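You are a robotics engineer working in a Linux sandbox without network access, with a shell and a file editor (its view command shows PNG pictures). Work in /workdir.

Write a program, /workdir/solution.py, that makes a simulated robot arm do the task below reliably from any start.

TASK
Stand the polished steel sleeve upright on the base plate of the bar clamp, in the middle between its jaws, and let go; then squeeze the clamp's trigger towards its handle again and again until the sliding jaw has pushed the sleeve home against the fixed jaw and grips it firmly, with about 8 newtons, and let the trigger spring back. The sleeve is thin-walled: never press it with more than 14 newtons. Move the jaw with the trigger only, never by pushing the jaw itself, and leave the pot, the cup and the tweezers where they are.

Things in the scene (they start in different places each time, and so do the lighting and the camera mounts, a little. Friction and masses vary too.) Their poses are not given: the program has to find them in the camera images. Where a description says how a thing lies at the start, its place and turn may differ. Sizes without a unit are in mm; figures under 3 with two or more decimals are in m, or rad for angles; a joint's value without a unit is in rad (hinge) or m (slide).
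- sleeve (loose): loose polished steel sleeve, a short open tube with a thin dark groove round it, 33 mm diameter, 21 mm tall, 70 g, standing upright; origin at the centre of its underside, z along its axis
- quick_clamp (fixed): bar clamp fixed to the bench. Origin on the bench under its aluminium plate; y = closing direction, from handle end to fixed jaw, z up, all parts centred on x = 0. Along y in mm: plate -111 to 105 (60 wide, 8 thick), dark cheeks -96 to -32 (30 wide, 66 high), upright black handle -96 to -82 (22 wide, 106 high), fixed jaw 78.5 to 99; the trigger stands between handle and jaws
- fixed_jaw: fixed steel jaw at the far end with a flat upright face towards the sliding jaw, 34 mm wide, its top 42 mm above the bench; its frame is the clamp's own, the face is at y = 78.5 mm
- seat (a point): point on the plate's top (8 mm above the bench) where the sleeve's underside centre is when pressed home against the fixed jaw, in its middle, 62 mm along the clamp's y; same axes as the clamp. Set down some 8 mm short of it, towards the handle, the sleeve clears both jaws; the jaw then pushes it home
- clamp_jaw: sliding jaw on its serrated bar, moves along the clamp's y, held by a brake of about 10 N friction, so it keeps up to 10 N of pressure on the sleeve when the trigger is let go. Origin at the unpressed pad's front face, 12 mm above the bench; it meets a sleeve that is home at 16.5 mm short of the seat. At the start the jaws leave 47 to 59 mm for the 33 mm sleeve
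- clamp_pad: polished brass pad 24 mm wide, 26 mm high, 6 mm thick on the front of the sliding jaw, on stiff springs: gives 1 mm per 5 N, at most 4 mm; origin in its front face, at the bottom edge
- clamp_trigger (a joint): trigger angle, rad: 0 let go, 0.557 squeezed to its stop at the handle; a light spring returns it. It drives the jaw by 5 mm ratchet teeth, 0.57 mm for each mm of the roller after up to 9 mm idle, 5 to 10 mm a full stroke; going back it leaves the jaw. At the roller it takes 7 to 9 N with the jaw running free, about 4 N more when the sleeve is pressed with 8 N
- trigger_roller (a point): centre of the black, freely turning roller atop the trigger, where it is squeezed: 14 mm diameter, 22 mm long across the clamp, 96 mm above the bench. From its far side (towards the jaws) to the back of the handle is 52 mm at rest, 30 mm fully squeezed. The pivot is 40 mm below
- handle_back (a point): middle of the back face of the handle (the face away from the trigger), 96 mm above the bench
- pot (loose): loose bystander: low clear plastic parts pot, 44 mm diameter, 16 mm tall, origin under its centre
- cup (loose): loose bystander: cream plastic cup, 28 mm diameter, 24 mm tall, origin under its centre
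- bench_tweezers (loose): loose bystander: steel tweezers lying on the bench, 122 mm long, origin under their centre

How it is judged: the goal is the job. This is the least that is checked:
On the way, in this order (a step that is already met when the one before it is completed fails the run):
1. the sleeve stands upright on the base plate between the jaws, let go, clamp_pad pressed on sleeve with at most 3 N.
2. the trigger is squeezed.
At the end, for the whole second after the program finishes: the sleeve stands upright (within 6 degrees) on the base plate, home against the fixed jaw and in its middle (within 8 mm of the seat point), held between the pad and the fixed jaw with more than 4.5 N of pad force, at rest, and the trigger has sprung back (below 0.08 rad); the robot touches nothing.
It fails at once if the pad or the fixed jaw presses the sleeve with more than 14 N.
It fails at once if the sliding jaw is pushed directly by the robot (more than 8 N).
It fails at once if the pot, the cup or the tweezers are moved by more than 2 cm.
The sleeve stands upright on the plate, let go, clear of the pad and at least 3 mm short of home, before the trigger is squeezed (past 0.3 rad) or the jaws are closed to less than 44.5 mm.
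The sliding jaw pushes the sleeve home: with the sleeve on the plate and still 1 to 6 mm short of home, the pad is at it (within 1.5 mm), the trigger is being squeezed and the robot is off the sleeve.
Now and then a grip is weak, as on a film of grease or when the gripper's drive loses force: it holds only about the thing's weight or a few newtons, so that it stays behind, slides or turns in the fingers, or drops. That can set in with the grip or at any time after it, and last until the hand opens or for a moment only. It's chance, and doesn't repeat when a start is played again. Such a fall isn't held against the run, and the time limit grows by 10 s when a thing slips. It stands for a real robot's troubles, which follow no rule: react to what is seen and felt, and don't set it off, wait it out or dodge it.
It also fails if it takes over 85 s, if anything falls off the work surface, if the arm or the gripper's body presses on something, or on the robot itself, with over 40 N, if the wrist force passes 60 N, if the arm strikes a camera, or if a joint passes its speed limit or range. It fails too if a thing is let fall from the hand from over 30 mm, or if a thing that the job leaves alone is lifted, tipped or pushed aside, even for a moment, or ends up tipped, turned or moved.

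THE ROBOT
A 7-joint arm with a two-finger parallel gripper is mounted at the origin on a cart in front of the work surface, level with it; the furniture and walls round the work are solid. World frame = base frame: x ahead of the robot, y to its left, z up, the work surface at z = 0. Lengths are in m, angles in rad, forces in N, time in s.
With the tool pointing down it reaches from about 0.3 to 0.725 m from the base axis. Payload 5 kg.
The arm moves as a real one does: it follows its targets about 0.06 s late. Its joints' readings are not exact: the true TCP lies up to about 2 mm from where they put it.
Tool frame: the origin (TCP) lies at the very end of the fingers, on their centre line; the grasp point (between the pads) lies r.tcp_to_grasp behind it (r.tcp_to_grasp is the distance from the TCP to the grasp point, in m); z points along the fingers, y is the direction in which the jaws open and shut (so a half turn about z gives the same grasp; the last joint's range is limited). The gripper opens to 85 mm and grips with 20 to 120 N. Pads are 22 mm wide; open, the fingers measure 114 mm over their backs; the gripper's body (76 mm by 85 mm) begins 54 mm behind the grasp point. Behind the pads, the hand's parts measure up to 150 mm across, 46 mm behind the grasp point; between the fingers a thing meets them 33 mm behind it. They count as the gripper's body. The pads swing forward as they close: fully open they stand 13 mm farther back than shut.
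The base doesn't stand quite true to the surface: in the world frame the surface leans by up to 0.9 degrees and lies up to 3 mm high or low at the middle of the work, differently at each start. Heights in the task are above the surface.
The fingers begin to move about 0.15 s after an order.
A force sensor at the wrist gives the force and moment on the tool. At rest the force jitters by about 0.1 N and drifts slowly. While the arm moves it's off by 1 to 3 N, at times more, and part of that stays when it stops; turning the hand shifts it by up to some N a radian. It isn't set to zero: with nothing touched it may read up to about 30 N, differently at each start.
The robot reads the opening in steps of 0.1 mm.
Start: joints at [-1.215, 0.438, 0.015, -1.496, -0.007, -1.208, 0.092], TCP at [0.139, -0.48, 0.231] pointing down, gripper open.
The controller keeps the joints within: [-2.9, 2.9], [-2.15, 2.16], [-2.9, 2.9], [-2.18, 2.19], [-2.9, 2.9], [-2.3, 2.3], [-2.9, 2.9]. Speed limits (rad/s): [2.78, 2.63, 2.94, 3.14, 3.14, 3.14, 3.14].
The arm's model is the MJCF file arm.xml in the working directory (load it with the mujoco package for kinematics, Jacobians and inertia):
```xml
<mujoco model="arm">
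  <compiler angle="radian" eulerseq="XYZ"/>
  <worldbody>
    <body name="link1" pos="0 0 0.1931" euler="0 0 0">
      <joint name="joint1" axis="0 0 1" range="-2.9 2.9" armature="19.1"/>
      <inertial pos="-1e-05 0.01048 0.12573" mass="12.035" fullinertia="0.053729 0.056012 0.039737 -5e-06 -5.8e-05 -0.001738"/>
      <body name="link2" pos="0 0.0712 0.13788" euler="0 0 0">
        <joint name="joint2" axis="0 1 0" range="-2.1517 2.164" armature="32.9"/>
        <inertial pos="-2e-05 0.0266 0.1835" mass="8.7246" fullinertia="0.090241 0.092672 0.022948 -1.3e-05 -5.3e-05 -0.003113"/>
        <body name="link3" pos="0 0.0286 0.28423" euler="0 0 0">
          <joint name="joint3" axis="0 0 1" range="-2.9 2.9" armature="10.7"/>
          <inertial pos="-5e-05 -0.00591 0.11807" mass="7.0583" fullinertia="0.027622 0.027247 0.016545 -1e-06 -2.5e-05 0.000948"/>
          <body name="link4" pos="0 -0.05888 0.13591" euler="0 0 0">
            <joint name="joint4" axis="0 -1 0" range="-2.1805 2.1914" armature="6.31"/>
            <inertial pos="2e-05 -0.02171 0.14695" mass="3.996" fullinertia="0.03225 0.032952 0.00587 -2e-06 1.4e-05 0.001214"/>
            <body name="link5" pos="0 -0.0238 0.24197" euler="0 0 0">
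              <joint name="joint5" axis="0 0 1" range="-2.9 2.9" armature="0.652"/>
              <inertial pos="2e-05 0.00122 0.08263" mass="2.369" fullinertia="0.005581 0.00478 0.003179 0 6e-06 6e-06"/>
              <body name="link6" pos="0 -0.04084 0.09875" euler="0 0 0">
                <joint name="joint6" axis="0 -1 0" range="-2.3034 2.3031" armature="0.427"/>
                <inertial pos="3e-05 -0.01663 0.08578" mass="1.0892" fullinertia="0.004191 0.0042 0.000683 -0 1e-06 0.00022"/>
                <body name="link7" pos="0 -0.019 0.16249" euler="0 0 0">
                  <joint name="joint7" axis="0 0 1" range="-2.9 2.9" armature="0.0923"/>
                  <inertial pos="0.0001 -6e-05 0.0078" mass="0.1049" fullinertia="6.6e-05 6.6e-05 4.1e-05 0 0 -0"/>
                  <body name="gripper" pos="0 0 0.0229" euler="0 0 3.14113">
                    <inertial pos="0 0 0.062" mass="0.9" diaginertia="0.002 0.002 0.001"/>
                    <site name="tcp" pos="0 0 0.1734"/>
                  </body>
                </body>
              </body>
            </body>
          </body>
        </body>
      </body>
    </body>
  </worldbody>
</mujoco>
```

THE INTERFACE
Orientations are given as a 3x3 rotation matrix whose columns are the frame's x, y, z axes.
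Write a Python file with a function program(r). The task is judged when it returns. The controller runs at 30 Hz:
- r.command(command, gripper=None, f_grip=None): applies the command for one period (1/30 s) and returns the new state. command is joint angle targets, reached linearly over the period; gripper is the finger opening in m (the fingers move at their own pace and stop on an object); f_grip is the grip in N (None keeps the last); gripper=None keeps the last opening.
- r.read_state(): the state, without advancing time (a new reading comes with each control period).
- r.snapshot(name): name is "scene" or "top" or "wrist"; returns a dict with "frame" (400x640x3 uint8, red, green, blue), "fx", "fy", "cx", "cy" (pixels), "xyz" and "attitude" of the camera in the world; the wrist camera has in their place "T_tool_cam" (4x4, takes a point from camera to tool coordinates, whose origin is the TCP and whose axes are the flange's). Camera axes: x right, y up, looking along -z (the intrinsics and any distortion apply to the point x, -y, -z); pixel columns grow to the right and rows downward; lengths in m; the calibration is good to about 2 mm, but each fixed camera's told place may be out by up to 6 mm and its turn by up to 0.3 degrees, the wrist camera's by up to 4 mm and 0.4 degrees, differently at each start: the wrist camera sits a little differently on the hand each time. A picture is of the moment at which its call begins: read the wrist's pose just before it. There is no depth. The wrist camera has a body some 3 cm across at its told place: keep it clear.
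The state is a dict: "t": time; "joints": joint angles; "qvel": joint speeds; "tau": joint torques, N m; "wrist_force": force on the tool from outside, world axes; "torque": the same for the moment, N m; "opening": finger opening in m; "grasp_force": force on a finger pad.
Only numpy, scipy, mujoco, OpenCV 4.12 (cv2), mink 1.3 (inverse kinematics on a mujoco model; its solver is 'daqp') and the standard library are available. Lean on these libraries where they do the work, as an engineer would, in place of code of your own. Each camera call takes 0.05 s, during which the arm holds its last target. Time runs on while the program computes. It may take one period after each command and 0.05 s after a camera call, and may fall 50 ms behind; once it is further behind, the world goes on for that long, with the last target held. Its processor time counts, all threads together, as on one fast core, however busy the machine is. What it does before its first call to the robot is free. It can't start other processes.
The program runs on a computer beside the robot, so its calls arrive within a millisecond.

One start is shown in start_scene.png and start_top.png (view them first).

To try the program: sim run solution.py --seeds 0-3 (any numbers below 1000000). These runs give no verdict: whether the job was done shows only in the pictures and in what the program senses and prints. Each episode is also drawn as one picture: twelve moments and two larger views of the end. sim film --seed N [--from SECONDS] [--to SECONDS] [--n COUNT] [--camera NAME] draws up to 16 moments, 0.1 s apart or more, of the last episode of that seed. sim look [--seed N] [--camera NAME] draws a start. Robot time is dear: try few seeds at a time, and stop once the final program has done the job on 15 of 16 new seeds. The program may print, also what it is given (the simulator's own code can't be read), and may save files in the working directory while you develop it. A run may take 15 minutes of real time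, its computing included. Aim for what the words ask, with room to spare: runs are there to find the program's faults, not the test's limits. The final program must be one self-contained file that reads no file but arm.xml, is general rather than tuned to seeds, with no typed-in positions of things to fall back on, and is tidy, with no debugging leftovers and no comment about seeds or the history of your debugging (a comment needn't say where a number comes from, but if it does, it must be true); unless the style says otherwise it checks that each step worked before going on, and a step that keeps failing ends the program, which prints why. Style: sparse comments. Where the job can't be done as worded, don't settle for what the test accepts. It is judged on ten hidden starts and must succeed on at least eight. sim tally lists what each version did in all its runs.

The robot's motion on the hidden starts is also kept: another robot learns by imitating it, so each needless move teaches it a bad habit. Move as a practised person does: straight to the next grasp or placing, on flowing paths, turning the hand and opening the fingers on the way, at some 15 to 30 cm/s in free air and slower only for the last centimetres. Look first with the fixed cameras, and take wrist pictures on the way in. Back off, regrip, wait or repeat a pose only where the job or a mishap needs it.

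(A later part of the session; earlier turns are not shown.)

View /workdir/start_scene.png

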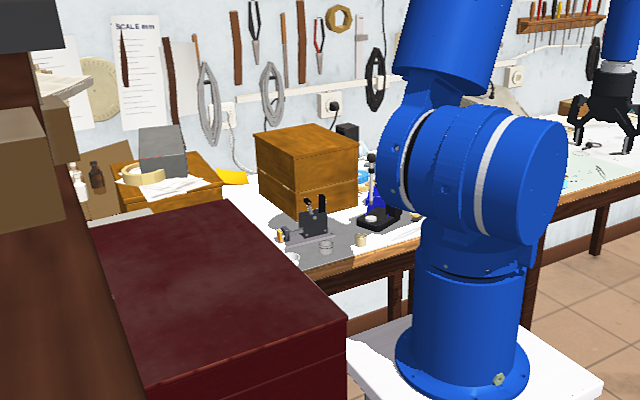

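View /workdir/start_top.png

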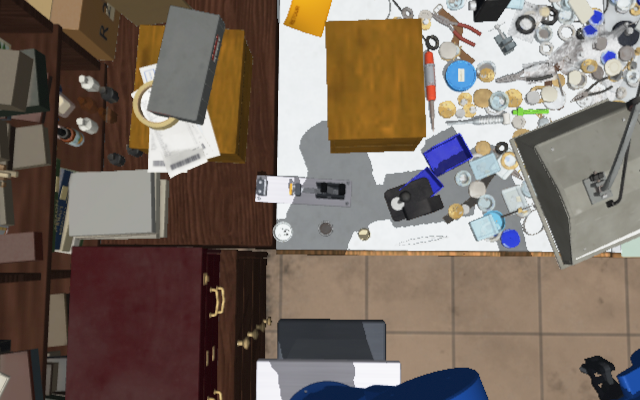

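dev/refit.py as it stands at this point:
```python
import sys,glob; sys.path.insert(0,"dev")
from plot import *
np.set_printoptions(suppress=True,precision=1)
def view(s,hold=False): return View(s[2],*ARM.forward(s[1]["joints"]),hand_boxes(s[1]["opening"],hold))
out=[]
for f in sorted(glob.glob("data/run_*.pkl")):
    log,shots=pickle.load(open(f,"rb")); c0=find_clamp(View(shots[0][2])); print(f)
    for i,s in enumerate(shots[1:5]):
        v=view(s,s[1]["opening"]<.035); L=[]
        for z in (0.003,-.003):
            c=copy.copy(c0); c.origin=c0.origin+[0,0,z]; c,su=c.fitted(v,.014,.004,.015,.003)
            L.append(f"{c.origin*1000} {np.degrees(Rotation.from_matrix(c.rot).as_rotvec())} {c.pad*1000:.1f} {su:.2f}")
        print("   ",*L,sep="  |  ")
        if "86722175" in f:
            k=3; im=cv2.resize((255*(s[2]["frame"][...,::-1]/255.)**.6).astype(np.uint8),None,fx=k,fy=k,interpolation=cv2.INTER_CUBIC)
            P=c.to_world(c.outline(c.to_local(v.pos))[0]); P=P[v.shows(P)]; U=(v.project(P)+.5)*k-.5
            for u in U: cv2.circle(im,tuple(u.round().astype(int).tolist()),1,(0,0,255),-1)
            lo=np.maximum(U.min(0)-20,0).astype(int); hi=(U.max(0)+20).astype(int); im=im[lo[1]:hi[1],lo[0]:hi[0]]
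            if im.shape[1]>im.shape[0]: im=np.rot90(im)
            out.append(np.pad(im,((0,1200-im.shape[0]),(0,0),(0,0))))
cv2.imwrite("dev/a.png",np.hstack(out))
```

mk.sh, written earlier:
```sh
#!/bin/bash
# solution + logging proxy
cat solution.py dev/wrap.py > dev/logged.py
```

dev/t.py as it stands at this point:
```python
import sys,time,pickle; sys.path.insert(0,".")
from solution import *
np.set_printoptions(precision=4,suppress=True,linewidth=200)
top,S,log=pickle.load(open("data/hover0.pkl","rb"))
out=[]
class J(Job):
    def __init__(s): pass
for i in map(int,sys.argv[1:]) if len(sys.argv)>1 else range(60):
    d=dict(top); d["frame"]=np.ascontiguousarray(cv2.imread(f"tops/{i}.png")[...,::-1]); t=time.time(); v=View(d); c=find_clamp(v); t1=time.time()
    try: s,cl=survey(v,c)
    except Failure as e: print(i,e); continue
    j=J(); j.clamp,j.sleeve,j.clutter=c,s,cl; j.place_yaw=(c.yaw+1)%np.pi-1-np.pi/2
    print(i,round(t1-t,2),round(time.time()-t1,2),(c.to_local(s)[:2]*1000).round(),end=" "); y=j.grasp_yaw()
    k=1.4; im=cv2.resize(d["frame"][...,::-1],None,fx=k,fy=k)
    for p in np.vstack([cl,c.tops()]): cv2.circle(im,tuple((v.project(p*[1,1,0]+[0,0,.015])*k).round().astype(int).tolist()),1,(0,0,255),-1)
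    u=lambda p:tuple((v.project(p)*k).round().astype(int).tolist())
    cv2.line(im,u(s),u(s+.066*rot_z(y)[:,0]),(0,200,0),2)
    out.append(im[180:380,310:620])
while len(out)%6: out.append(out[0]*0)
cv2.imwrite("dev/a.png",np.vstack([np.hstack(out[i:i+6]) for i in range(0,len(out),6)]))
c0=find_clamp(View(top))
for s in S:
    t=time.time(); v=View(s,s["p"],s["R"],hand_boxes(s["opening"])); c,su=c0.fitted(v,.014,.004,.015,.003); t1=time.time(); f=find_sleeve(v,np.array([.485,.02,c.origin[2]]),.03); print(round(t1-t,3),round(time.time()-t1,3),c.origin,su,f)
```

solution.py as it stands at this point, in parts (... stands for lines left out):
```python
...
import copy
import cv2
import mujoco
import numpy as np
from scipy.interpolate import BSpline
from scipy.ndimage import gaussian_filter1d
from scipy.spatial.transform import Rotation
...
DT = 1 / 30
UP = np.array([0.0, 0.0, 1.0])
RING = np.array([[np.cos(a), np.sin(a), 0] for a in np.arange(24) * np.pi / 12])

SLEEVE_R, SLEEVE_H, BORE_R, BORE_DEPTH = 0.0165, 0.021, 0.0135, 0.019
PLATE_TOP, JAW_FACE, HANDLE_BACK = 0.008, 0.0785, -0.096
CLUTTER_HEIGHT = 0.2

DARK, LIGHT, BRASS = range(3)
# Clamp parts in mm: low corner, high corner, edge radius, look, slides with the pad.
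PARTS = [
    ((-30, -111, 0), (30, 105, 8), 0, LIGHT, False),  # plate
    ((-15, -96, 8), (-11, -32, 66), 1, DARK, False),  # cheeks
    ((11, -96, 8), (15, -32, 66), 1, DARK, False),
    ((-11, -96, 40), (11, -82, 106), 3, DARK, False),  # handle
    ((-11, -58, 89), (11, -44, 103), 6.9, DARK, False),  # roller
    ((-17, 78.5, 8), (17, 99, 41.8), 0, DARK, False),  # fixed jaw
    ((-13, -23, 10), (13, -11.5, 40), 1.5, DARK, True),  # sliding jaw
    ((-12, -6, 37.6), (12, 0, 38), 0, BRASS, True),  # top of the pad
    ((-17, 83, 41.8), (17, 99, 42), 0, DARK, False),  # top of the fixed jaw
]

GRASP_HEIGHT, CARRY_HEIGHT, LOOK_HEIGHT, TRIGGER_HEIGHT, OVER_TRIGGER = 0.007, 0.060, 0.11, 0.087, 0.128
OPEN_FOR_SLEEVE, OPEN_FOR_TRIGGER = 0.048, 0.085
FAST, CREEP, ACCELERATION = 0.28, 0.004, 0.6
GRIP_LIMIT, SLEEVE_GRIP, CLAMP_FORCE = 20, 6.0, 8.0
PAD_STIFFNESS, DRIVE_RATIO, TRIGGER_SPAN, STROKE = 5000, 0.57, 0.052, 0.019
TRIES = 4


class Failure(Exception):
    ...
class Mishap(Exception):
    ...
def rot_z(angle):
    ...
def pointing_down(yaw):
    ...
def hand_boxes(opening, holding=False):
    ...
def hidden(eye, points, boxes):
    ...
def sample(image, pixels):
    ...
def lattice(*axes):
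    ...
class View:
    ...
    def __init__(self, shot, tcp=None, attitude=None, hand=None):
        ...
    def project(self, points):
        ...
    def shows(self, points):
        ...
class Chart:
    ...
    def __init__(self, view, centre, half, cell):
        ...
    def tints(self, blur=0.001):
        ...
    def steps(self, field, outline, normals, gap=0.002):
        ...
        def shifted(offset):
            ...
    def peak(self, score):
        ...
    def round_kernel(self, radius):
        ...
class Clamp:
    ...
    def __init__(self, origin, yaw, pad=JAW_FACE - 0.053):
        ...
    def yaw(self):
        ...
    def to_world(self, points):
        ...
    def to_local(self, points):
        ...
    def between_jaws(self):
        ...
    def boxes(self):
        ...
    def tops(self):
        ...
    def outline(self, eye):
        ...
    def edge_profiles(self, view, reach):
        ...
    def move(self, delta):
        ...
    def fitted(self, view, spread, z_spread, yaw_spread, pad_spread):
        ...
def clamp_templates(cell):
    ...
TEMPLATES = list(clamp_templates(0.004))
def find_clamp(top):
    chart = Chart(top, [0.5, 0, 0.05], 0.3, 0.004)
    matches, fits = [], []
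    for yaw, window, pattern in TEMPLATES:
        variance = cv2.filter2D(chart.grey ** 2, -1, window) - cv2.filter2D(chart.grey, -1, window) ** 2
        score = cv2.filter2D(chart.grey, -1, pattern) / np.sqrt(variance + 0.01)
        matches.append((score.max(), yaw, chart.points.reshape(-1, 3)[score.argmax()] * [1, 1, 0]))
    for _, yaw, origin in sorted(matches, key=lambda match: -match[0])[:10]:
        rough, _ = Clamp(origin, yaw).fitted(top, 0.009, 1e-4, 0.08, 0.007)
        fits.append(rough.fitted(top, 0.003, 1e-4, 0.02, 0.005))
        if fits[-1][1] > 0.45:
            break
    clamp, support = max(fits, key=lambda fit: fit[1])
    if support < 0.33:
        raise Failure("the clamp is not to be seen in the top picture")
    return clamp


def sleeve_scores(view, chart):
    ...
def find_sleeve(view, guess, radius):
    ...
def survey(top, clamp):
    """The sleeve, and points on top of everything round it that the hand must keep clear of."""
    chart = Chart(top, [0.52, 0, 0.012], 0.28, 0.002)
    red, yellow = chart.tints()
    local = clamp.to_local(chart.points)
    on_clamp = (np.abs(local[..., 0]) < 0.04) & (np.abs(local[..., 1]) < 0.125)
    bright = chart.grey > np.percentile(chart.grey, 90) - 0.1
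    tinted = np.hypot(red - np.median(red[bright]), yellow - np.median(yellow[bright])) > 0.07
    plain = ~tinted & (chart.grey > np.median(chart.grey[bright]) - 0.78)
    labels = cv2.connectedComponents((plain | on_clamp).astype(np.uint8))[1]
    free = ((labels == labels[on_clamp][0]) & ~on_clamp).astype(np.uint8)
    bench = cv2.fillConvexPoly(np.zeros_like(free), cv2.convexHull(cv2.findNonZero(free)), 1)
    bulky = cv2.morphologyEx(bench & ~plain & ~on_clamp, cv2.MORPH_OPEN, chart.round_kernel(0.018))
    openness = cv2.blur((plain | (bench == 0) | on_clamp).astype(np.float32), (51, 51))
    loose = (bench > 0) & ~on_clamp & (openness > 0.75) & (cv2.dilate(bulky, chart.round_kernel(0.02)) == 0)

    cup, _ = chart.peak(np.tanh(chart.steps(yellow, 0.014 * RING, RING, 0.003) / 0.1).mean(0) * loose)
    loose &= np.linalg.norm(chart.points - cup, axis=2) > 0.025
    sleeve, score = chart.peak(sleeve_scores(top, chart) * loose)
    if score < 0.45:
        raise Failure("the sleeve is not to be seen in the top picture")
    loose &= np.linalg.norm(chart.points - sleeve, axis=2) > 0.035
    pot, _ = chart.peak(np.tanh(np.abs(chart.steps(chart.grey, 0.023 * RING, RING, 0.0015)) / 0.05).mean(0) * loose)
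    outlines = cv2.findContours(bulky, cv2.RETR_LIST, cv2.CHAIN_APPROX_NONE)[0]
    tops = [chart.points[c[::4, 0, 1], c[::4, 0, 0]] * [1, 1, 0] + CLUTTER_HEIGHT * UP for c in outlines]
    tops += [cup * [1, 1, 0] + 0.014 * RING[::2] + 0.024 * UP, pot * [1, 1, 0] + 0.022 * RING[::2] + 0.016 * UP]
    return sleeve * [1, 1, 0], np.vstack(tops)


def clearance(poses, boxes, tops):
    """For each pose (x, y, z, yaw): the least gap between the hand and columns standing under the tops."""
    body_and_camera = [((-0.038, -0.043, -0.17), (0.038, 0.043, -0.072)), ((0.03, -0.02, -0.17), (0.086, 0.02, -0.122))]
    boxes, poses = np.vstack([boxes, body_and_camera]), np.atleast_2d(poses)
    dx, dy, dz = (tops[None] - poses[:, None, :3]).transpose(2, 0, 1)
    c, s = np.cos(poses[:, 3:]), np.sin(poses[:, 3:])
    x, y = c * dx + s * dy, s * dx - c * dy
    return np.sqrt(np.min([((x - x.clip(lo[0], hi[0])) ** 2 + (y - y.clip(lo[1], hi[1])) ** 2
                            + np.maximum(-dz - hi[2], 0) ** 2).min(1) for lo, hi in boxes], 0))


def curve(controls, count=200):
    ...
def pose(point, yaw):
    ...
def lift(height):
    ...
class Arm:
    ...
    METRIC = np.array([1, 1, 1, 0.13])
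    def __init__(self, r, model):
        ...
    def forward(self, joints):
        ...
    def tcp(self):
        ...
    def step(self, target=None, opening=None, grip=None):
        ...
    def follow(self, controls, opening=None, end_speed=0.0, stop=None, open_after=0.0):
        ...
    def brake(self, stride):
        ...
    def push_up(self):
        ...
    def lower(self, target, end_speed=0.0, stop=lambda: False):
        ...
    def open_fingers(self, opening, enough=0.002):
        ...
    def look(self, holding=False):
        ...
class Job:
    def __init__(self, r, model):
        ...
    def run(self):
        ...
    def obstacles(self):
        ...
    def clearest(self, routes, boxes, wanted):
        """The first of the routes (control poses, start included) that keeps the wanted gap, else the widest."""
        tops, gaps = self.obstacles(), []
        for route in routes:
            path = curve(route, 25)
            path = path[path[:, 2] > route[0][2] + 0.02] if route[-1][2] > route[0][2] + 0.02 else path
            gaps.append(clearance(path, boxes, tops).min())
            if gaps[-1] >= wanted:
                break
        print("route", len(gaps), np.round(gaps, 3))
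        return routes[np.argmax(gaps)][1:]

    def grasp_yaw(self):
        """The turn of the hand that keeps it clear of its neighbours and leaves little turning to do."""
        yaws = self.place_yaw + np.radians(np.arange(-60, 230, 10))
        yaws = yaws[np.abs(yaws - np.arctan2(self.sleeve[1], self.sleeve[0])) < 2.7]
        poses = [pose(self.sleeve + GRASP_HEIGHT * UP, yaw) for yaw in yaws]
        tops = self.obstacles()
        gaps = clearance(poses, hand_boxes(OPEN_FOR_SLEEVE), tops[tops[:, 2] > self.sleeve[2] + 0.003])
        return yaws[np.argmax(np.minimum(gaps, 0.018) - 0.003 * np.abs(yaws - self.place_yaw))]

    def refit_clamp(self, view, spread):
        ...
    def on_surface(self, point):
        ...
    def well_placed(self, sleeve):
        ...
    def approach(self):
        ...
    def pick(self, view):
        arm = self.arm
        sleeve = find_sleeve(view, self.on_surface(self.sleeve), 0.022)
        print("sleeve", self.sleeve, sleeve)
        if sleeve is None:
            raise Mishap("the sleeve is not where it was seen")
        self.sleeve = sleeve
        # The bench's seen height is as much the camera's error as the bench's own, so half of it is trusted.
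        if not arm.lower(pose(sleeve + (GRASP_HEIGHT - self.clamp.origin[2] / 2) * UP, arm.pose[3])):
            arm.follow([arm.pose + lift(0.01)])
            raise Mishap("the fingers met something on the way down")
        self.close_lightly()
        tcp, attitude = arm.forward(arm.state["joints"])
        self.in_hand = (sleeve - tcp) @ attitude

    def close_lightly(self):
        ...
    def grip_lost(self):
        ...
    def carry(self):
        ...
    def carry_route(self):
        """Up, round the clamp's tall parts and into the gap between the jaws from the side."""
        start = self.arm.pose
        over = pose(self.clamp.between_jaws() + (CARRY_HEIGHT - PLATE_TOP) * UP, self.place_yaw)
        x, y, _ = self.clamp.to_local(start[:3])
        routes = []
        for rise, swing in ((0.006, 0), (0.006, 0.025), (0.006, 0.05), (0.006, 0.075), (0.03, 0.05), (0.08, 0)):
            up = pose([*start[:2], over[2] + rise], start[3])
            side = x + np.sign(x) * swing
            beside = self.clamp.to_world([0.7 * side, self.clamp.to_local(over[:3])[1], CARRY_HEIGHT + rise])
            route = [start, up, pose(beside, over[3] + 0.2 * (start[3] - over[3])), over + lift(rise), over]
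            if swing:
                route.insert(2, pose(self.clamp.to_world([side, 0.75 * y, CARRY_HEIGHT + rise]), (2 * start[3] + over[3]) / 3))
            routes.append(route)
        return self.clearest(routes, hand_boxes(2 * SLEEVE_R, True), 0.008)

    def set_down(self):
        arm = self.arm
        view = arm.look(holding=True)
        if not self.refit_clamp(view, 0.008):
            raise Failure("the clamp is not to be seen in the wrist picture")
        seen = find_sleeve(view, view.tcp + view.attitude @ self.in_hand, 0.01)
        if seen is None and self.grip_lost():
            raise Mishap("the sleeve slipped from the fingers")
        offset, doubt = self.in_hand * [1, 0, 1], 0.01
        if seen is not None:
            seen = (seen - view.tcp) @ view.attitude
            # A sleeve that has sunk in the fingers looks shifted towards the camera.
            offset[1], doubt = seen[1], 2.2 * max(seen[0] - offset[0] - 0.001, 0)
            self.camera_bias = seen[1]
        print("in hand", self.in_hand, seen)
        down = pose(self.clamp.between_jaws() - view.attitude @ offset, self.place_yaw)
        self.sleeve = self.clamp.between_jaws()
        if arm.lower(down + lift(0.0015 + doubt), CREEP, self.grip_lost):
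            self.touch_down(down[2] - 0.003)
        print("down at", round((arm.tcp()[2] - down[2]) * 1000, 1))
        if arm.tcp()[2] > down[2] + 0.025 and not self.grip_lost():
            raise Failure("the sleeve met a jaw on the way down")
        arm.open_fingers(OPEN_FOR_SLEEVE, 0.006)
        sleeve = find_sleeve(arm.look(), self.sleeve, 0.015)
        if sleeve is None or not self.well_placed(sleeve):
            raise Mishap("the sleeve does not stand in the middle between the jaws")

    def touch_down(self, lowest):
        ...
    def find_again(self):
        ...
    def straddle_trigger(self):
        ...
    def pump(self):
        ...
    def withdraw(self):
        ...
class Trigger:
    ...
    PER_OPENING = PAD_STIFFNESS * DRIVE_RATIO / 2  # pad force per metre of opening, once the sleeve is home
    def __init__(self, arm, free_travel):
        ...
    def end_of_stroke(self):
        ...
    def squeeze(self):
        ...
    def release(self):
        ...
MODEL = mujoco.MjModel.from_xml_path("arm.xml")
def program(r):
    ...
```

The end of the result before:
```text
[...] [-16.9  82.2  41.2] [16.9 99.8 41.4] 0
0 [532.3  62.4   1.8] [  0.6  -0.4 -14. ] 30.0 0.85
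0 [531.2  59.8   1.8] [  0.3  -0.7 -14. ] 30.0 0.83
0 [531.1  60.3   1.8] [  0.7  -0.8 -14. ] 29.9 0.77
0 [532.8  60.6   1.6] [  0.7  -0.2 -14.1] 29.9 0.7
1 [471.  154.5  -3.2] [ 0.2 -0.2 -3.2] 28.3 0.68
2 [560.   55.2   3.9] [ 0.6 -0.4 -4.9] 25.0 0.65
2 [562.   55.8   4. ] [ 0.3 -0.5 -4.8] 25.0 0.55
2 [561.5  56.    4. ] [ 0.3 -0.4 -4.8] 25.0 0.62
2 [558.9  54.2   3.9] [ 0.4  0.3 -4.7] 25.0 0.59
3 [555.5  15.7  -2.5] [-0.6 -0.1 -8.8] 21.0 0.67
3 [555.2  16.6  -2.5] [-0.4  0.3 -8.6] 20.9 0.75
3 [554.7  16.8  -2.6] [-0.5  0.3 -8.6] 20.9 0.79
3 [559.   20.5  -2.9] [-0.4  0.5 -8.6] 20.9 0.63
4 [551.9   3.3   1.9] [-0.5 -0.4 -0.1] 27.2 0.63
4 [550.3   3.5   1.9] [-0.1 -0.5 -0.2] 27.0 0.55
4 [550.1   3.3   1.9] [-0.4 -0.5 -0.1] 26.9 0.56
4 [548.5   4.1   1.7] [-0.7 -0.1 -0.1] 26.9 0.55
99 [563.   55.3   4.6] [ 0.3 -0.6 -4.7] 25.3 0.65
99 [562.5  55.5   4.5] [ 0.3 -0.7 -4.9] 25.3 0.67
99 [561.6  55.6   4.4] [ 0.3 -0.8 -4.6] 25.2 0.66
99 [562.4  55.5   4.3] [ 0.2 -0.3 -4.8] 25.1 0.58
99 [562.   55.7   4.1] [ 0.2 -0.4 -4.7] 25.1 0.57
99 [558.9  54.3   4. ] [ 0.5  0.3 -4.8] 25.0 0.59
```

```bash
cd /workdir; python - <<'E'
exec(open("dev/ed.py").read())
between("# Clamp parts in mm","GRASP_HEIGHT, CARRY",'''# Clamp parts in mm, as their outlines show in pictures: low corner, high corner, edge radius, look, slides with the pad.
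PARTS = [
    ((-28.7, -110, 0.8), (28.7, 104.3, 8), 0, LIGHT, False),  # plate
    ((-14.8, -95.8, 8), (-11.2, -32.6, 65.8), 1, DARK, False),  # cheeks
    ((11.2, -95.8, 8), (14.8, -32.6, 65.8), 1, DARK, False),
    ((-10.5, -96.2, 40), (10.5, -82.4, 105.4), 3, DARK, False),  # handle
    ((-11, -58, 89), (11, -44, 103), 6.9, DARK, False),  # roller
    ((-17, 79.5, 8.8), (17, 99, 41.2), 0, DARK, False),  # fixed jaw
    ((-12.8, -23.4, 10), (12.8, -11.8, 39.8), 1.5, DARK, True),  # sliding jaw
    ((-12, -5, 37.3), (12, 0, 37.5), 0, BRASS, True),  # top of the pad
    ((-17, 82.2, 41.2), (17, 99.8, 41.4), 0, DARK, False),  # top of the fixed jaw
]

''')
rep("""    outlines = cv2.findContours(bulky,""","""    wooden = (yellow > 0.6 * red + 0.05) & (chart.points[..., 0] > clamp.origin[0])
    boxes = cv2.morphologyEx(wooden.astype(np.uint8), cv2.MORPH_OPEN, chart.round_kernel(0.018))
    bulky |= boxes & bench | cv2.dilate(boxes & (1 - bench), chart.round_kernel(0.015))
    outlines = cv2.findContours(bulky,""")
rep("bulky |= boxes & bench | cv2.dilate(boxes & (1 - bench), chart.round_kernel(0.015))","bulky |= cv2.dilate(boxes, chart.round_kernel(0.01))")
between("        tops, gaps = self.obstacles(), []","    def grasp_yaw",'''        tops, margins = self.obstacles(), []
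        ends = [clearance(end, boxes, tops) for end in (routes[0][0], routes[0][-1])]
        # Nothing can be given a wider berth than the route's own ends give it.
        wanted = np.minimum(wanted, 0.8 * np.minimum(*ends)[0])
        for route in routes:
            margins.append((clearance(curve(route, 25), boxes, tops) - wanted).min())
            if margins[-1] >= 0:
                break
        print("route", len(margins), np.round(margins, 3))
        return routes[np.argmax(margins)][1:]

''')
rep('''"""For each pose (x, y, z, yaw): the least gap between the hand and columns standing under the tops."""''','''"""For each pose (x, y, z, yaw) and each of the tops: the gap between the hand and a column standing under it."""''')
rep("np.maximum(-dz - hi[2], 0) ** 2).min(1) for lo","np.maximum(-dz - hi[2], 0) ** 2) for lo")
rep("self.sleeve[2] + 0.003])","self.sleeve[2] + 0.003]).min(1)")
rep("hand_boxes(2 * SLEEVE_R, True), 0.008)","hand_boxes(2 * SLEEVE_R, True), 0.01)")
rep("""        tcp, attitude = arm.forward(arm.state["joints"])
        self.in_hand = (sleeve - tcp) @ attitude
""","""        self.grasp, self.sight = arm.forward(arm.state["joints"]), sleeve - view.pos
""")
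between("        view = arm.look(holding=True)",'        print("down at"','''        view = arm.look(holding=True)
        rise = -self.clamp.origin[2]
        if not self.refit_clamp(view, 0.008):
            raise Failure("the clamp is not to be seen in the wrist picture")
        rise += self.clamp.origin[2]
        tcp, attitude = self.grasp
        offset = (self.sleeve + rise * self.sight / self.sight[2] - tcp) @ attitude
        seen = find_sleeve(view, view.tcp + view.attitude @ offset, 0.01)
        margin = 0.001 + 0.012 * np.linalg.norm(view.tcp[:2] - tcp[:2])  # the bench leans
        print("in hand", offset, seen if seen is None else (seen - view.tcp) @ view.attitude)
        if seen is None:
            margin += 0.01
        else:
            seen = (seen - view.tcp) @ view.attitude
            # A sleeve that has sunk in the fingers looks shifted towards the camera.
            margin += 2.2 * max(seen[0] - offset[0] - 0.0015, 0)
            offset[0] += np.clip(seen[0] - offset[0], -0.004, 0.004) / 2
            offset[1] = self.camera_bias = seen[1]
        self.sleeve = self.clamp.between_jaws()
        down = pose(self.sleeve - view.attitude @ offset, self.place_yaw)
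        if arm.lower(down + lift(margin), CREEP, self.grip_lost):
            self.touch_down(down[2] - 0.005)
''')
rep("0.28, 0.004, 0.6","0.28, 0.005, 0.6")
between("        routes = []\n","        return self.clearest(routes, hand_boxes(2",'''        gap = self.clamp.to_local(over[:3])[1]
        routes = []
        for rise, swing, entry in ((0.006, 0, 0.7), (0.006, 0.025, 0.7), (0.006, 0.025, 0.3), (0.006, 0.05, 0.7),
                                   (0.006, 0.075, 0.6), (0.035, 0, 0.3), (0.035, 0.03, 0.3), (0.075, 0, 0)):
            side, height = x + np.sign(x) * swing, CARRY_HEIGHT + rise
            route = [start, pose([*start[:2], over[2] + rise], start[3])]
            if swing:
                route.append(pose(self.clamp.to_world([side, 0.7 * y, height]), 0.6 * start[3] + 0.4 * over[3]))
            if entry:
                route.append(pose(self.clamp.to_world([entry * side, gap, height]), 0.15 * start[3] + 0.85 * over[3]))
            else:
                route.append(pose(self.clamp.to_world([x / 2, (y + gap) / 2, height]), (start[3] + over[3]) / 2))
            routes.append(route + [over + lift(rise), over])
''')
rep("if fits[-1][1] > 0.45:","if fits[-1][1] > 0.48:")
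save()
E
cat > dev/routes.py <<'E'
import sys,time,pickle; sys.path.insert(0,".")
import solution as S
from solution import *
np.set_printoptions(precision=3,suppress=True,linewidth=200)
top,_,_=pickle.load(open("data/hover0.pkl","rb"))
out=[]
class A: pass
class J(Job):
    def __init__(s): pass
fc=S.Clamp.fitted
for i in map(int,sys.argv[1:]) if len(sys.argv)>1 else range(60):
    d=dict(top); d["frame"]=np.ascontiguousarray(cv2.imread(f"tops/{i}.png")[...,::-1]); t=time.time(); v=View(d); c=find_clamp(v); t1=time.time()
    s,cl=survey(v,c)
    j=J(); j.clamp,j.sleeve,j.clutter=c,s,cl; j.place_yaw=(c.yaw+1)%np.pi-1-np.pi/2
    y=j.grasp_yaw(); j.arm=A(); j.arm.pose=pose(s+.007*UP,y)
    print(i,round(t1-t,2),round(c.fitted(v,.003,1e-4,.02,.005)[1],2),(c.to_local(s)[:2]*1000).round(),round(np.degrees(y-j.place_yaw)),end=" "); t=time.time(); r=j.carry_route(); print(end=f"{time.time()-t:.3f} ")
    k=1.4; im=cv2.resize(d["frame"][...,::-1],None,fx=k,fy=k)
    for p in np.vstack([cl,c.tops()]): cv2.circle(im,tuple((v.project(p*[1,1,0]+[0,0,.015])*k).round().astype(int).tolist()),1,(0,0,255),-1)
    u=lambda p:tuple((v.project(p)*k).round().astype(int).tolist())
    cv2.line(im,u(s),u(s+.066*rot_z(y)[:,0]),(0,200,0),2); P=curve([j.arm.pose,*r])[:,:3]
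    cv2.polylines(im,[(v.project(P*[1,1,0])*k).astype(np.int32)],False,(255,0,0) if P[:,2].max()<.08 else (255,0,255),2)
    out.append(im[190:370,290:600])
while len(out)%6: out.append(out[0]*0)
cv2.imwrite("dev/a.png",np.vstack([np.hstack(out[i:i+6]) for i in range(0,len(out),6)]))
E
OMP_NUM_THREADS=1 python dev/routes.py;  OMP_NUM_THREADS=1 python dev/refit.py; OMP_NUM_THREADS=1 python dev/routes.py >/dev/null
```

View /workdir/dev/a.png

```text
0 0.34 0.64 [-75. -40.] 70 route 1 [0.003]
0.003 1 0.33 0.48 [-118.   34.] 0 route 1 [0.002]
0.003 2 0.6 0.46 [-87. -71.] 60 route 1 [0.004]
0.005 3 0.33 0.56 [-81. -56.] 70 route 1 [0.002]
0.003 4 0.34 0.49 [-76. -21.] 60 route 1 [0.002]
0.004 5 0.61 0.47 [ -84. -181.] 0 route 2 [-0.001  0.004]
0.004 6 0.36 0.49 [-107.   -0.] 0 route 1 [0.002]
0.003 7 0.32 0.54 [  68. -144.] 30 route 3 [-0.006 -0.01   0.002]
0.006 8 0.31 0.53 [-85. -79.] -50 route 2 [-0.002  0.004]
0.004 9 0.35 0.61 [-81.  24.] 0 route 1 [0.005]
0.003 10 0.55 0.36 [-124.    5.] 0 route 1 [0.003]
0.005 11 0.39 0.64 [-90. -55.] 50 route 1 [0.002]
0.003 12 0.33 0.48 [-104.  -31.] 0 route 1 [0.002]
0.005 13 0.32 0.56 [-107.   -0.] 0 route 1 [0.002]
0.003 14 0.31 0.56 [  51. -176.] 0 route 2 [-0.01   0.003]
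0.005 15 0.33 0.56 [-135.   69.] 0 route 1 [0.003]
0.005 16 0.36 0.49 [-118.   18.] 0 route 1 [0.005]
0.004 17 0.35 0.55 [-102.  -51.] 0 route 1 [0.002]
0.005 18 0.34 0.51 [-75.  -0.] 60 route 1 [0.003]
0.003 19 0.32 0.48 [-87. -42.] 40 route 1 [0.003]
0.005 20 0.33 0.5 [-112.   90.] 0 route 1 [0.002]
0.003 21 0.37 0.58 [  54. -148.] 10 route 2 [-0.01   0.002]
0.005 22 0.33 0.52 [-95.  19.] 0 route 1 [0.005]
0.004 23 0.4 0.56 [-106. -152.] 0 route 1 [0.002]
0.004 24 0.33 0.57 [-100.  -34.] 0 route 1 [0.002]
0.003 25 0.58 0.46 [-83. -22.] 30 route 1 [0.004]
0.003 26 0.36 0.47 [-103.  -70.] 0 route 1 [0.003]
0.003 27 0.57 0.45 [ -60. -147.] -10 route 2 [-0.009  0.003]
0.005 28 0.34 0.69 [-80.  19.] 0 route 1 [0.002]
0.003 29 0.31 0.49 [-132.   77.] 0 route 1 [0.004]
0.003 30 0.33 0.54 [-131.    7.] 0 route 1 [0.002]
0.003 31 0.33 0.51 [-95. -38.] 40 route 1 [0.002]
0.003 32 0.38 0.65 [  21. -249.] -10 route 8 [-0.01  -0.01  -0.01  -0.006 -0.01  -0.01  -0.01   0.002]
0.015 33 0.58 0.44 [-84.  54.] 0 route 1 [0.004]
0.004 34 0.37 0.59 [-89. -50.] 50 route 1 [0.003]
0.003 35 0.54 0.39 [-79.  -1.] 10 route 1 [0.002]
0.003 36 0.33 0.57 [ -85. -142.] -20 route 2 [-0.001  0.004]
0.004 37 0.31 0.52 [-114.   31.] 0 route 1 [0.004]
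0.003 38 0.33 0.54 [-124. -118.] 0 route 1 [0.003]
0.005 39 0.35 0.49 [ -13. -158.] -20 route 5 [-0.01  -0.01  -0.01  -0.005  0.002]
0.010 40 0.32 0.61 [-95.  18.] 0 route 1 [0.002]
0.003 41 0.32 0.53 [-140.   63.] 0 route 1 [0.003]
0.003 42 0.31 0.64 [102. -48.] 0 route 1 [0.004]
0.003 43 0.53 0.46 [-112.  -82.] 0 route 1 [0.003]
0.003 44 0.31 0.55 [ -80. -183.] 0 route 2 [-0.001  0.002]
0.005 45 0.32 0.64 [ -84. -147.] -10 route 2 [-0.005  0.003]
0.004 46 0.31 0.51 [-103.  -46.] 0 route 1 [0.002]
0.003 47 0.31 0.61 [-85.  10.] 0 route 1 [0.003]
0.003 48 0.3 0.7 [  64. -150.] 0 route 7 [-0.006 -0.009 -0.001 -0.01  -0.01  -0.008  0.002]
0.010 49 0.3 0.48 [-77.  46.] -50 route 1 [0.003]
0.003 50 0.32 0.48 [-99.  62.] 0 route 1 [0.003]
0.003 51 0.32 0.48 [-79. -15.] 50 route 1 [0.003]
0.004 52 0.31 0.58 [-123.   19.] 0 route 1 [0.004]
0.003 53 0.3 0.6 [  63. -213.] -20 route 2 [-0.008  0.002]
0.004 54 0.31 0.62 [104. -59.] 20 route 1 [0.002]
0.003 55 0.31 0.63 [-87. -13.] 20 route 1 [0.004]
0.003 56 0.31 0.53 [-120.   26.] 0 route 1 [0.002]
0.003 57 0.33 0.51 [-89.   1.] 10 route 1 [0.004]
0.005 58 0.31 0.5 [-116.  -76.] 0 route 1 [0.002]
0.005 59 0.3 0.51 [-117.  -24.] 0 route 1 [0.004]
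0.003 data/run_84269833.pkl
     |  [532.4  62.5   1.7] [  0.6  -0.4 -14.1] 30.0 0.77  |  [532.4  62.5   1.3] [  0.5  -0.5 -14. ] 30.0 0.76
     |  [531.1  59.7   1.9] [  0.3  -0.6 -14. ] 30.2 0.76  |  [531.1  59.6   1.9] [  0.2  -0.6 -14. ] 30.3 0.82
     |  [531.   60.1   2.3] [  0.6  -0.7 -14. ] 29.8 0.76  |  [531.   60.2   2.3] [  0.6  -0.7 -14. ] 29.7 0.78
     |  [532.8  60.6   1.4] [  0.7  -0.2 -14.1] 30.0 0.66  |  [532.8  60.7   1.4] [  0.7  -0.2 -14.1] 29.9 0.69
data/run_85053388.pkl
     |  [471.8 152.9   1. ] [ 0.1  0.  -2.9] 28.0 0.66  |  [470.9 154.3  -2.5] [ 0.  -0.1 -2.9] 28.0 0.62
data/run_85673890.pkl
     |  [560.   55.4   3.6] [ 0.6 -0.3 -4.9] 25.0 0.62  |  [560.1  55.5   3.6] [ 0.6 -0.4 -4.9] 24.9 0.65
     |  [561.9  55.7   4.9] [ 0.3 -0.4 -4.8] 25.0 0.52  |  [561.9  55.8   4.6] [ 0.4 -0.4 -4.8] 25.0 0.50
     |  [561.6  55.9   4.3] [ 0.2 -0.4 -4.7] 25.0 0.61  |  [561.5  55.9   4.2] [ 0.2 -0.4 -4.8] 24.9 0.63
     |  [558.8  54.3   3.7] [ 0.5  0.3 -4.7] 25.2 0.57  |  [558.9  54.4   3.7] [ 0.5  0.3 -4.8] 25.1 0.59
data/run_86722175.pkl
     |  [555.5  15.7  -2.4] [-0.8 -0.1 -8.8] 21.0 0.60  |  [555.4  15.7  -2.1] [-0.5  0.1 -8.7] 21.2 0.62
     |  [555.3  17.   -1.6] [-0.   0.2 -8.6] 20.5 0.68  |  [555.2  16.7  -1.9] [-0.2  0.2 -8.6] 20.8 0.74
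     |  [554.7  16.6  -1.9] [-0.5  0.3 -8.6] 20.9 0.77  |  [554.7  16.7  -2.1] [-0.6  0.3 -8.6] 20.9 0.80
     |  [559.   20.9  -3.6] [-0.2  0.4 -8.6] 20.9 0.60  |  [558.9  20.9  -3.8] [-0.2  0.4 -8.6] 21.0 0.62
data/run_89682131.pkl
     |  [551.9   3.2   1.9] [-0.4 -0.2 -0.1] 27.5 0.59  |  [551.8   3.1   2.1] [-0.3 -0.2 -0.1] 27.6 0.60
     |  [550.2   3.8   4.7] [ 0.2 -0.5 -0. ] 26.4 0.47  |  [550.3   3.6   3.1] [ 0.  -0.6 -0. ] 26.8 0.50
     |  [550.1   3.4   2. ] [-0.5 -0.5 -0.2] 26.8 0.52  |  [550.1   3.5   3.7] [-0.1 -0.5 -0.1] 26.4 0.54
     |  [548.4   4.4   1.3] [-0.5 -0.2 -0.1] 26.9 0.51  |  [548.4   4.3   1.4] [-0.6 -0.2 -0.1] 27.0 0.53
```

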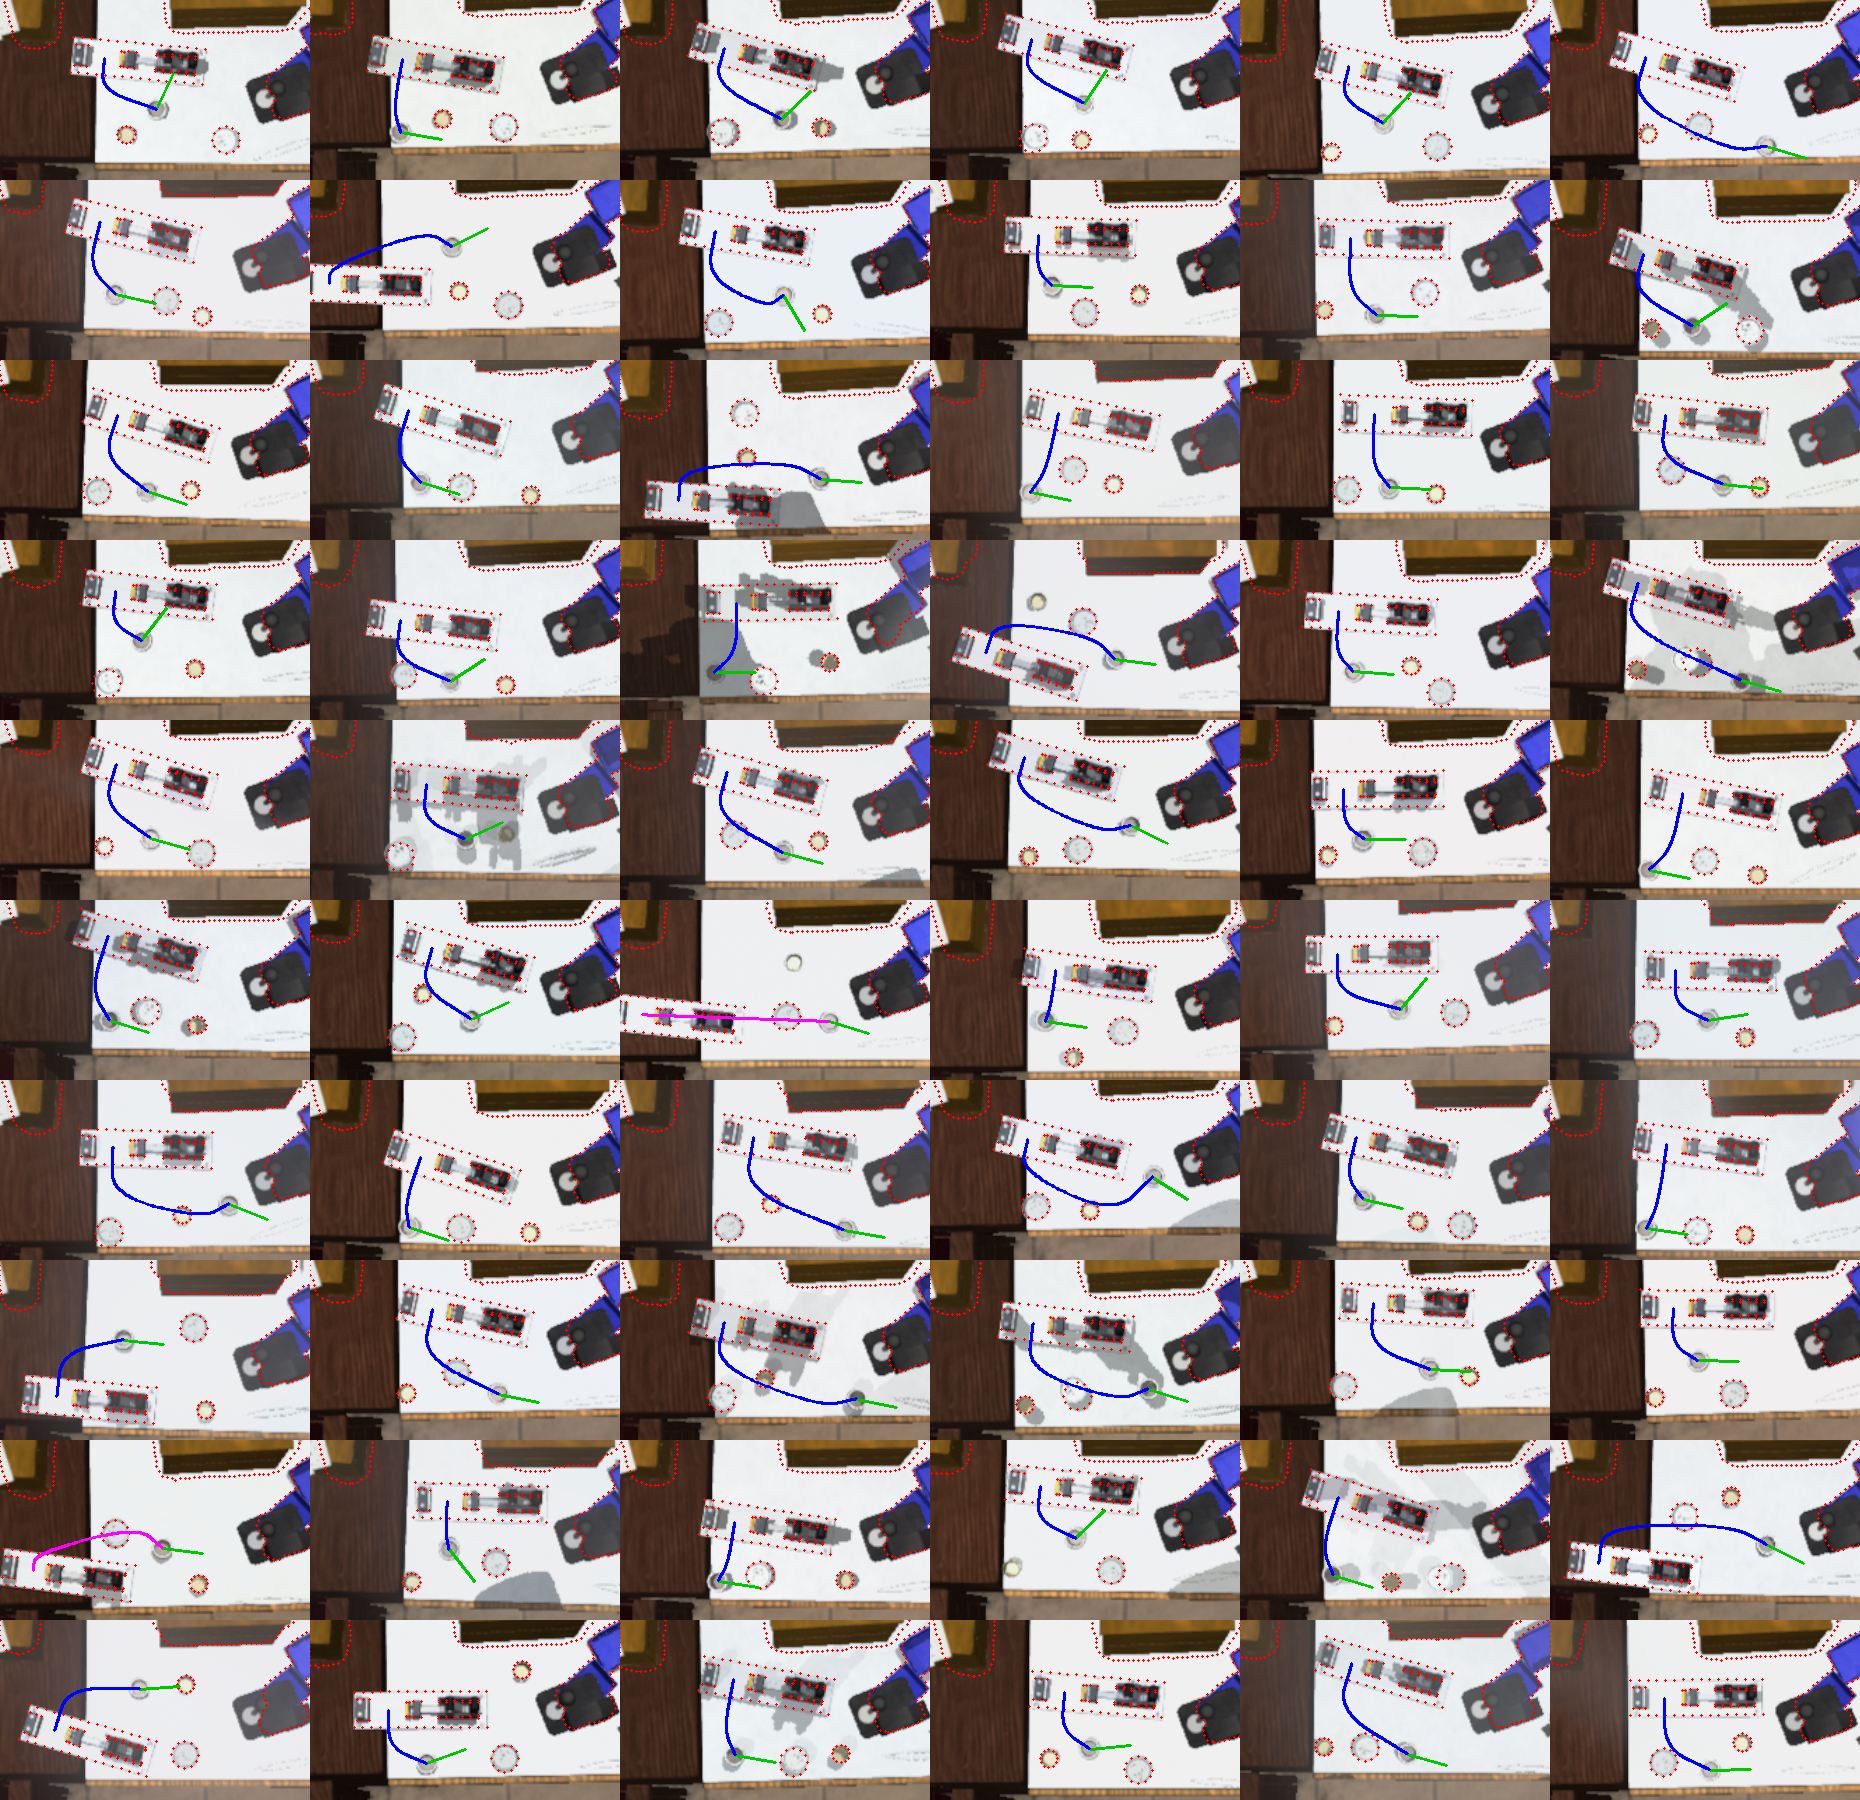

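```bash
cd /workdir; python - <<'E'
exec(open("dev/ed.py").read())
rep("if fits[-1][1] > 0.48:","if fits[-1][1] > 0.42:"); rep("if support < 0.33:","if support < 0.25:")
rep("    cup, _ = chart.peak(np.tanh(chart.steps(yellow, 0.014 * RING, RING, 0.003) / 0.1).mean(0) * loose)","    creamy = np.tanh(chart.steps(yellow - red, 0.014 * RING, RING, 0.003) / 0.06).mean(0) * (cv2.blur(red, (5, 5)) < 0.1)\n    cup, _ = chart.peak(creamy * loose)")
save()
E
OMP_NUM_THREADS=1 python dev/routes.py 21 25 32 50 6 4 35 49 9 10 42 55 | cut -c1-100; cp dev/a.png dev/c.png; dev/mk.sh; for s in 7 32 48 14; do sim run dev/logged.py --seeds $s; done
```

View /workdir/dev/c.png

```text
21 0.51 0.58 [  54. -148.] 10 route 2 [-0.01   0.002]
0.009 25 0.52 0.46 [-83. -22.] 30 route 1 [0.004]
0.005 32 0.59 0.65 [  21. -249.] -10 route 8 [-0.01  -0.01  -0.01  -0.006 -0.01  -0.01  -0.01   0.00
0.019 50 0.51 0.48 [-99.  62.] 0 route 1 [0.003]
0.006 6 0.54 0.49 [-107.   -0.] 0 route 1 [0.002]
0.005 4 0.5 0.49 [-76. -21.] 60 route 1 [0.002]
0.005 35 0.93 0.39 [-79.  -1.] 10 route 1 [0.002]
0.006 49 0.51 0.48 [-77.  46.] -50 route 1 [0.003]
0.006 9 0.52 0.61 [-81.  24.] 0 route 1 [0.005]
0.009 10 0.51 0.36 [-124.    5.] 0 route 1 [0.003]
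0.005 42 0.5 0.64 [102. -48.] 0 route 1 [0.004]
0.005 55 0.5 0.63 [-87. -13.] 20 route 1 [0.004]
0.005 
seed 7: stopped at 5.83 s: the arm or the gripper's body pressed on something with over 40 N (gripper body on corner_stuff_c1) (5.83 s, 0.15 s of it while the program computed)
  peaks (forces smoothed over 0.04 s; joint_speed as a share of its limit): {'wrist_N': 41.97, 'joint_speed': 0.38}
  printed:
    route 1 [0.002]
    clamp [471.1 154.2  -1.5] [ 0.1 -0.1 -3.2] 28.0 0.56
    sleeve [0.532 0.008 0.   ] [ 0.5317  0.007  -0.0015]
    route 8 [-0.008 -0.01  -0.002 -0.01  -0.01  -0.007 -0.004  0.002]
    log 85053388
seed 7 drawn, picture: /workdir/pics/film_10_7.png
1 run
seed 32: stopped at 6.01 s: the arm or the gripper's body pressed on something with over 40 N (gripper body on corner_stuff_c1) (6.01 s, 0.14 s of it while the program computed)
  peaks (forces smoothed over 0.04 s; joint_speed as a share of its limit): {'wrist_N': 45.8, 'joint_speed': 0.33}
  printed:
    route 3 [-0.007 -0.001  0.004]
    clamp [464.7 173.4   0. ] [ 0.  -0.  -6.2] 28.5 0.0
    sleeve [ 0.458 -0.078  0.   ] [ 0.4591 -0.0937  0.    ]
    route 8 [-0.01  -0.01  -0.01  -0.007 -0.01  -0.01  -0.01   0.002]
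    log 86970515
seed 32 drawn, picture: /workdir/pics/film_11_32.png
1 run
seed 48: stopped at 5.57 s: the arm or the gripper's body pressed on something with over 40 N (gripper body on corner_stuff_c1) (5.57 s, 0.12 s of it while the program computed)
  peaks (forces smoothed over 0.04 s; joint_speed as a share of its limit): {'wrist_N': 56.06, 'joint_speed': 0.3}
  printed:
    route 1 [0.008]
    clamp [457.1 155.8  -2.1] [ 0.  -0.  -9.3] 27.5 0.64
    sleeve [ 0.494 -0.002  0.   ] [ 0.4951 -0.0051 -0.0021]
    route 7 [-0.006 -0.01  -0.002 -0.01  -0.01  -0.008  0.002]
    log 84896619
seed 48 drawn, picture: /workdir/pics/film_12_48.png
1 run
seed 14: ran (18.12 s, 0.09 s of it while the program computed)
  peaks (forces smoothed over 0.04 s; joint_speed as a share of its limit): {'wrist_N': 37.57, 'joint_speed': 0.67}
  printed:
    route 2 [-0.005  0.009]
    clamp [435.6 122.9   0. ] [-0.   0.  -5.6] 23.9 0.0
    sleeve [ 0.47  -0.056  0.   ] [ 0.4746 -0.0619  0.    ]
    route 2 [-0.01   0.003]
    clamp [440.7 117.5   3.5] [ 0.1 -0.4 -5.2] 23.3 0.67
    in hand [0.001  0.0005 0.004 ] [ 0.0019 -0.      0.004 ]
    down at -1.7
    placed 0.5 -1.0
    clamp [439.  116.2  -1.5] [-0.2 -0.4 -5.3] 24.0 0.61
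    stroke 0.07207200000000001 0.034188 travel 7.6 21.5 p 0.0 7.79033750295639
    stroke 0.07207200000000001 0.034188 travel 17.6 21.5 p 0.0 7.7569663524627686
    stroke 0.07207200000000001 0.050820000000000004 travel 23.2 21.5 p 7.77 7.7569663524627686
    clamp [438.8 116.2  -1.5] [-0.2 -0.3 -5.1] 45.1 0.53
    end [0.0011 0.0641 0.008 ]
    Done: the clamp grips the sleeve with about 7.8 N.
    log 85964078
seed 14 drawn, picture: /workdir/pics/film_13_14.png
1 run
```

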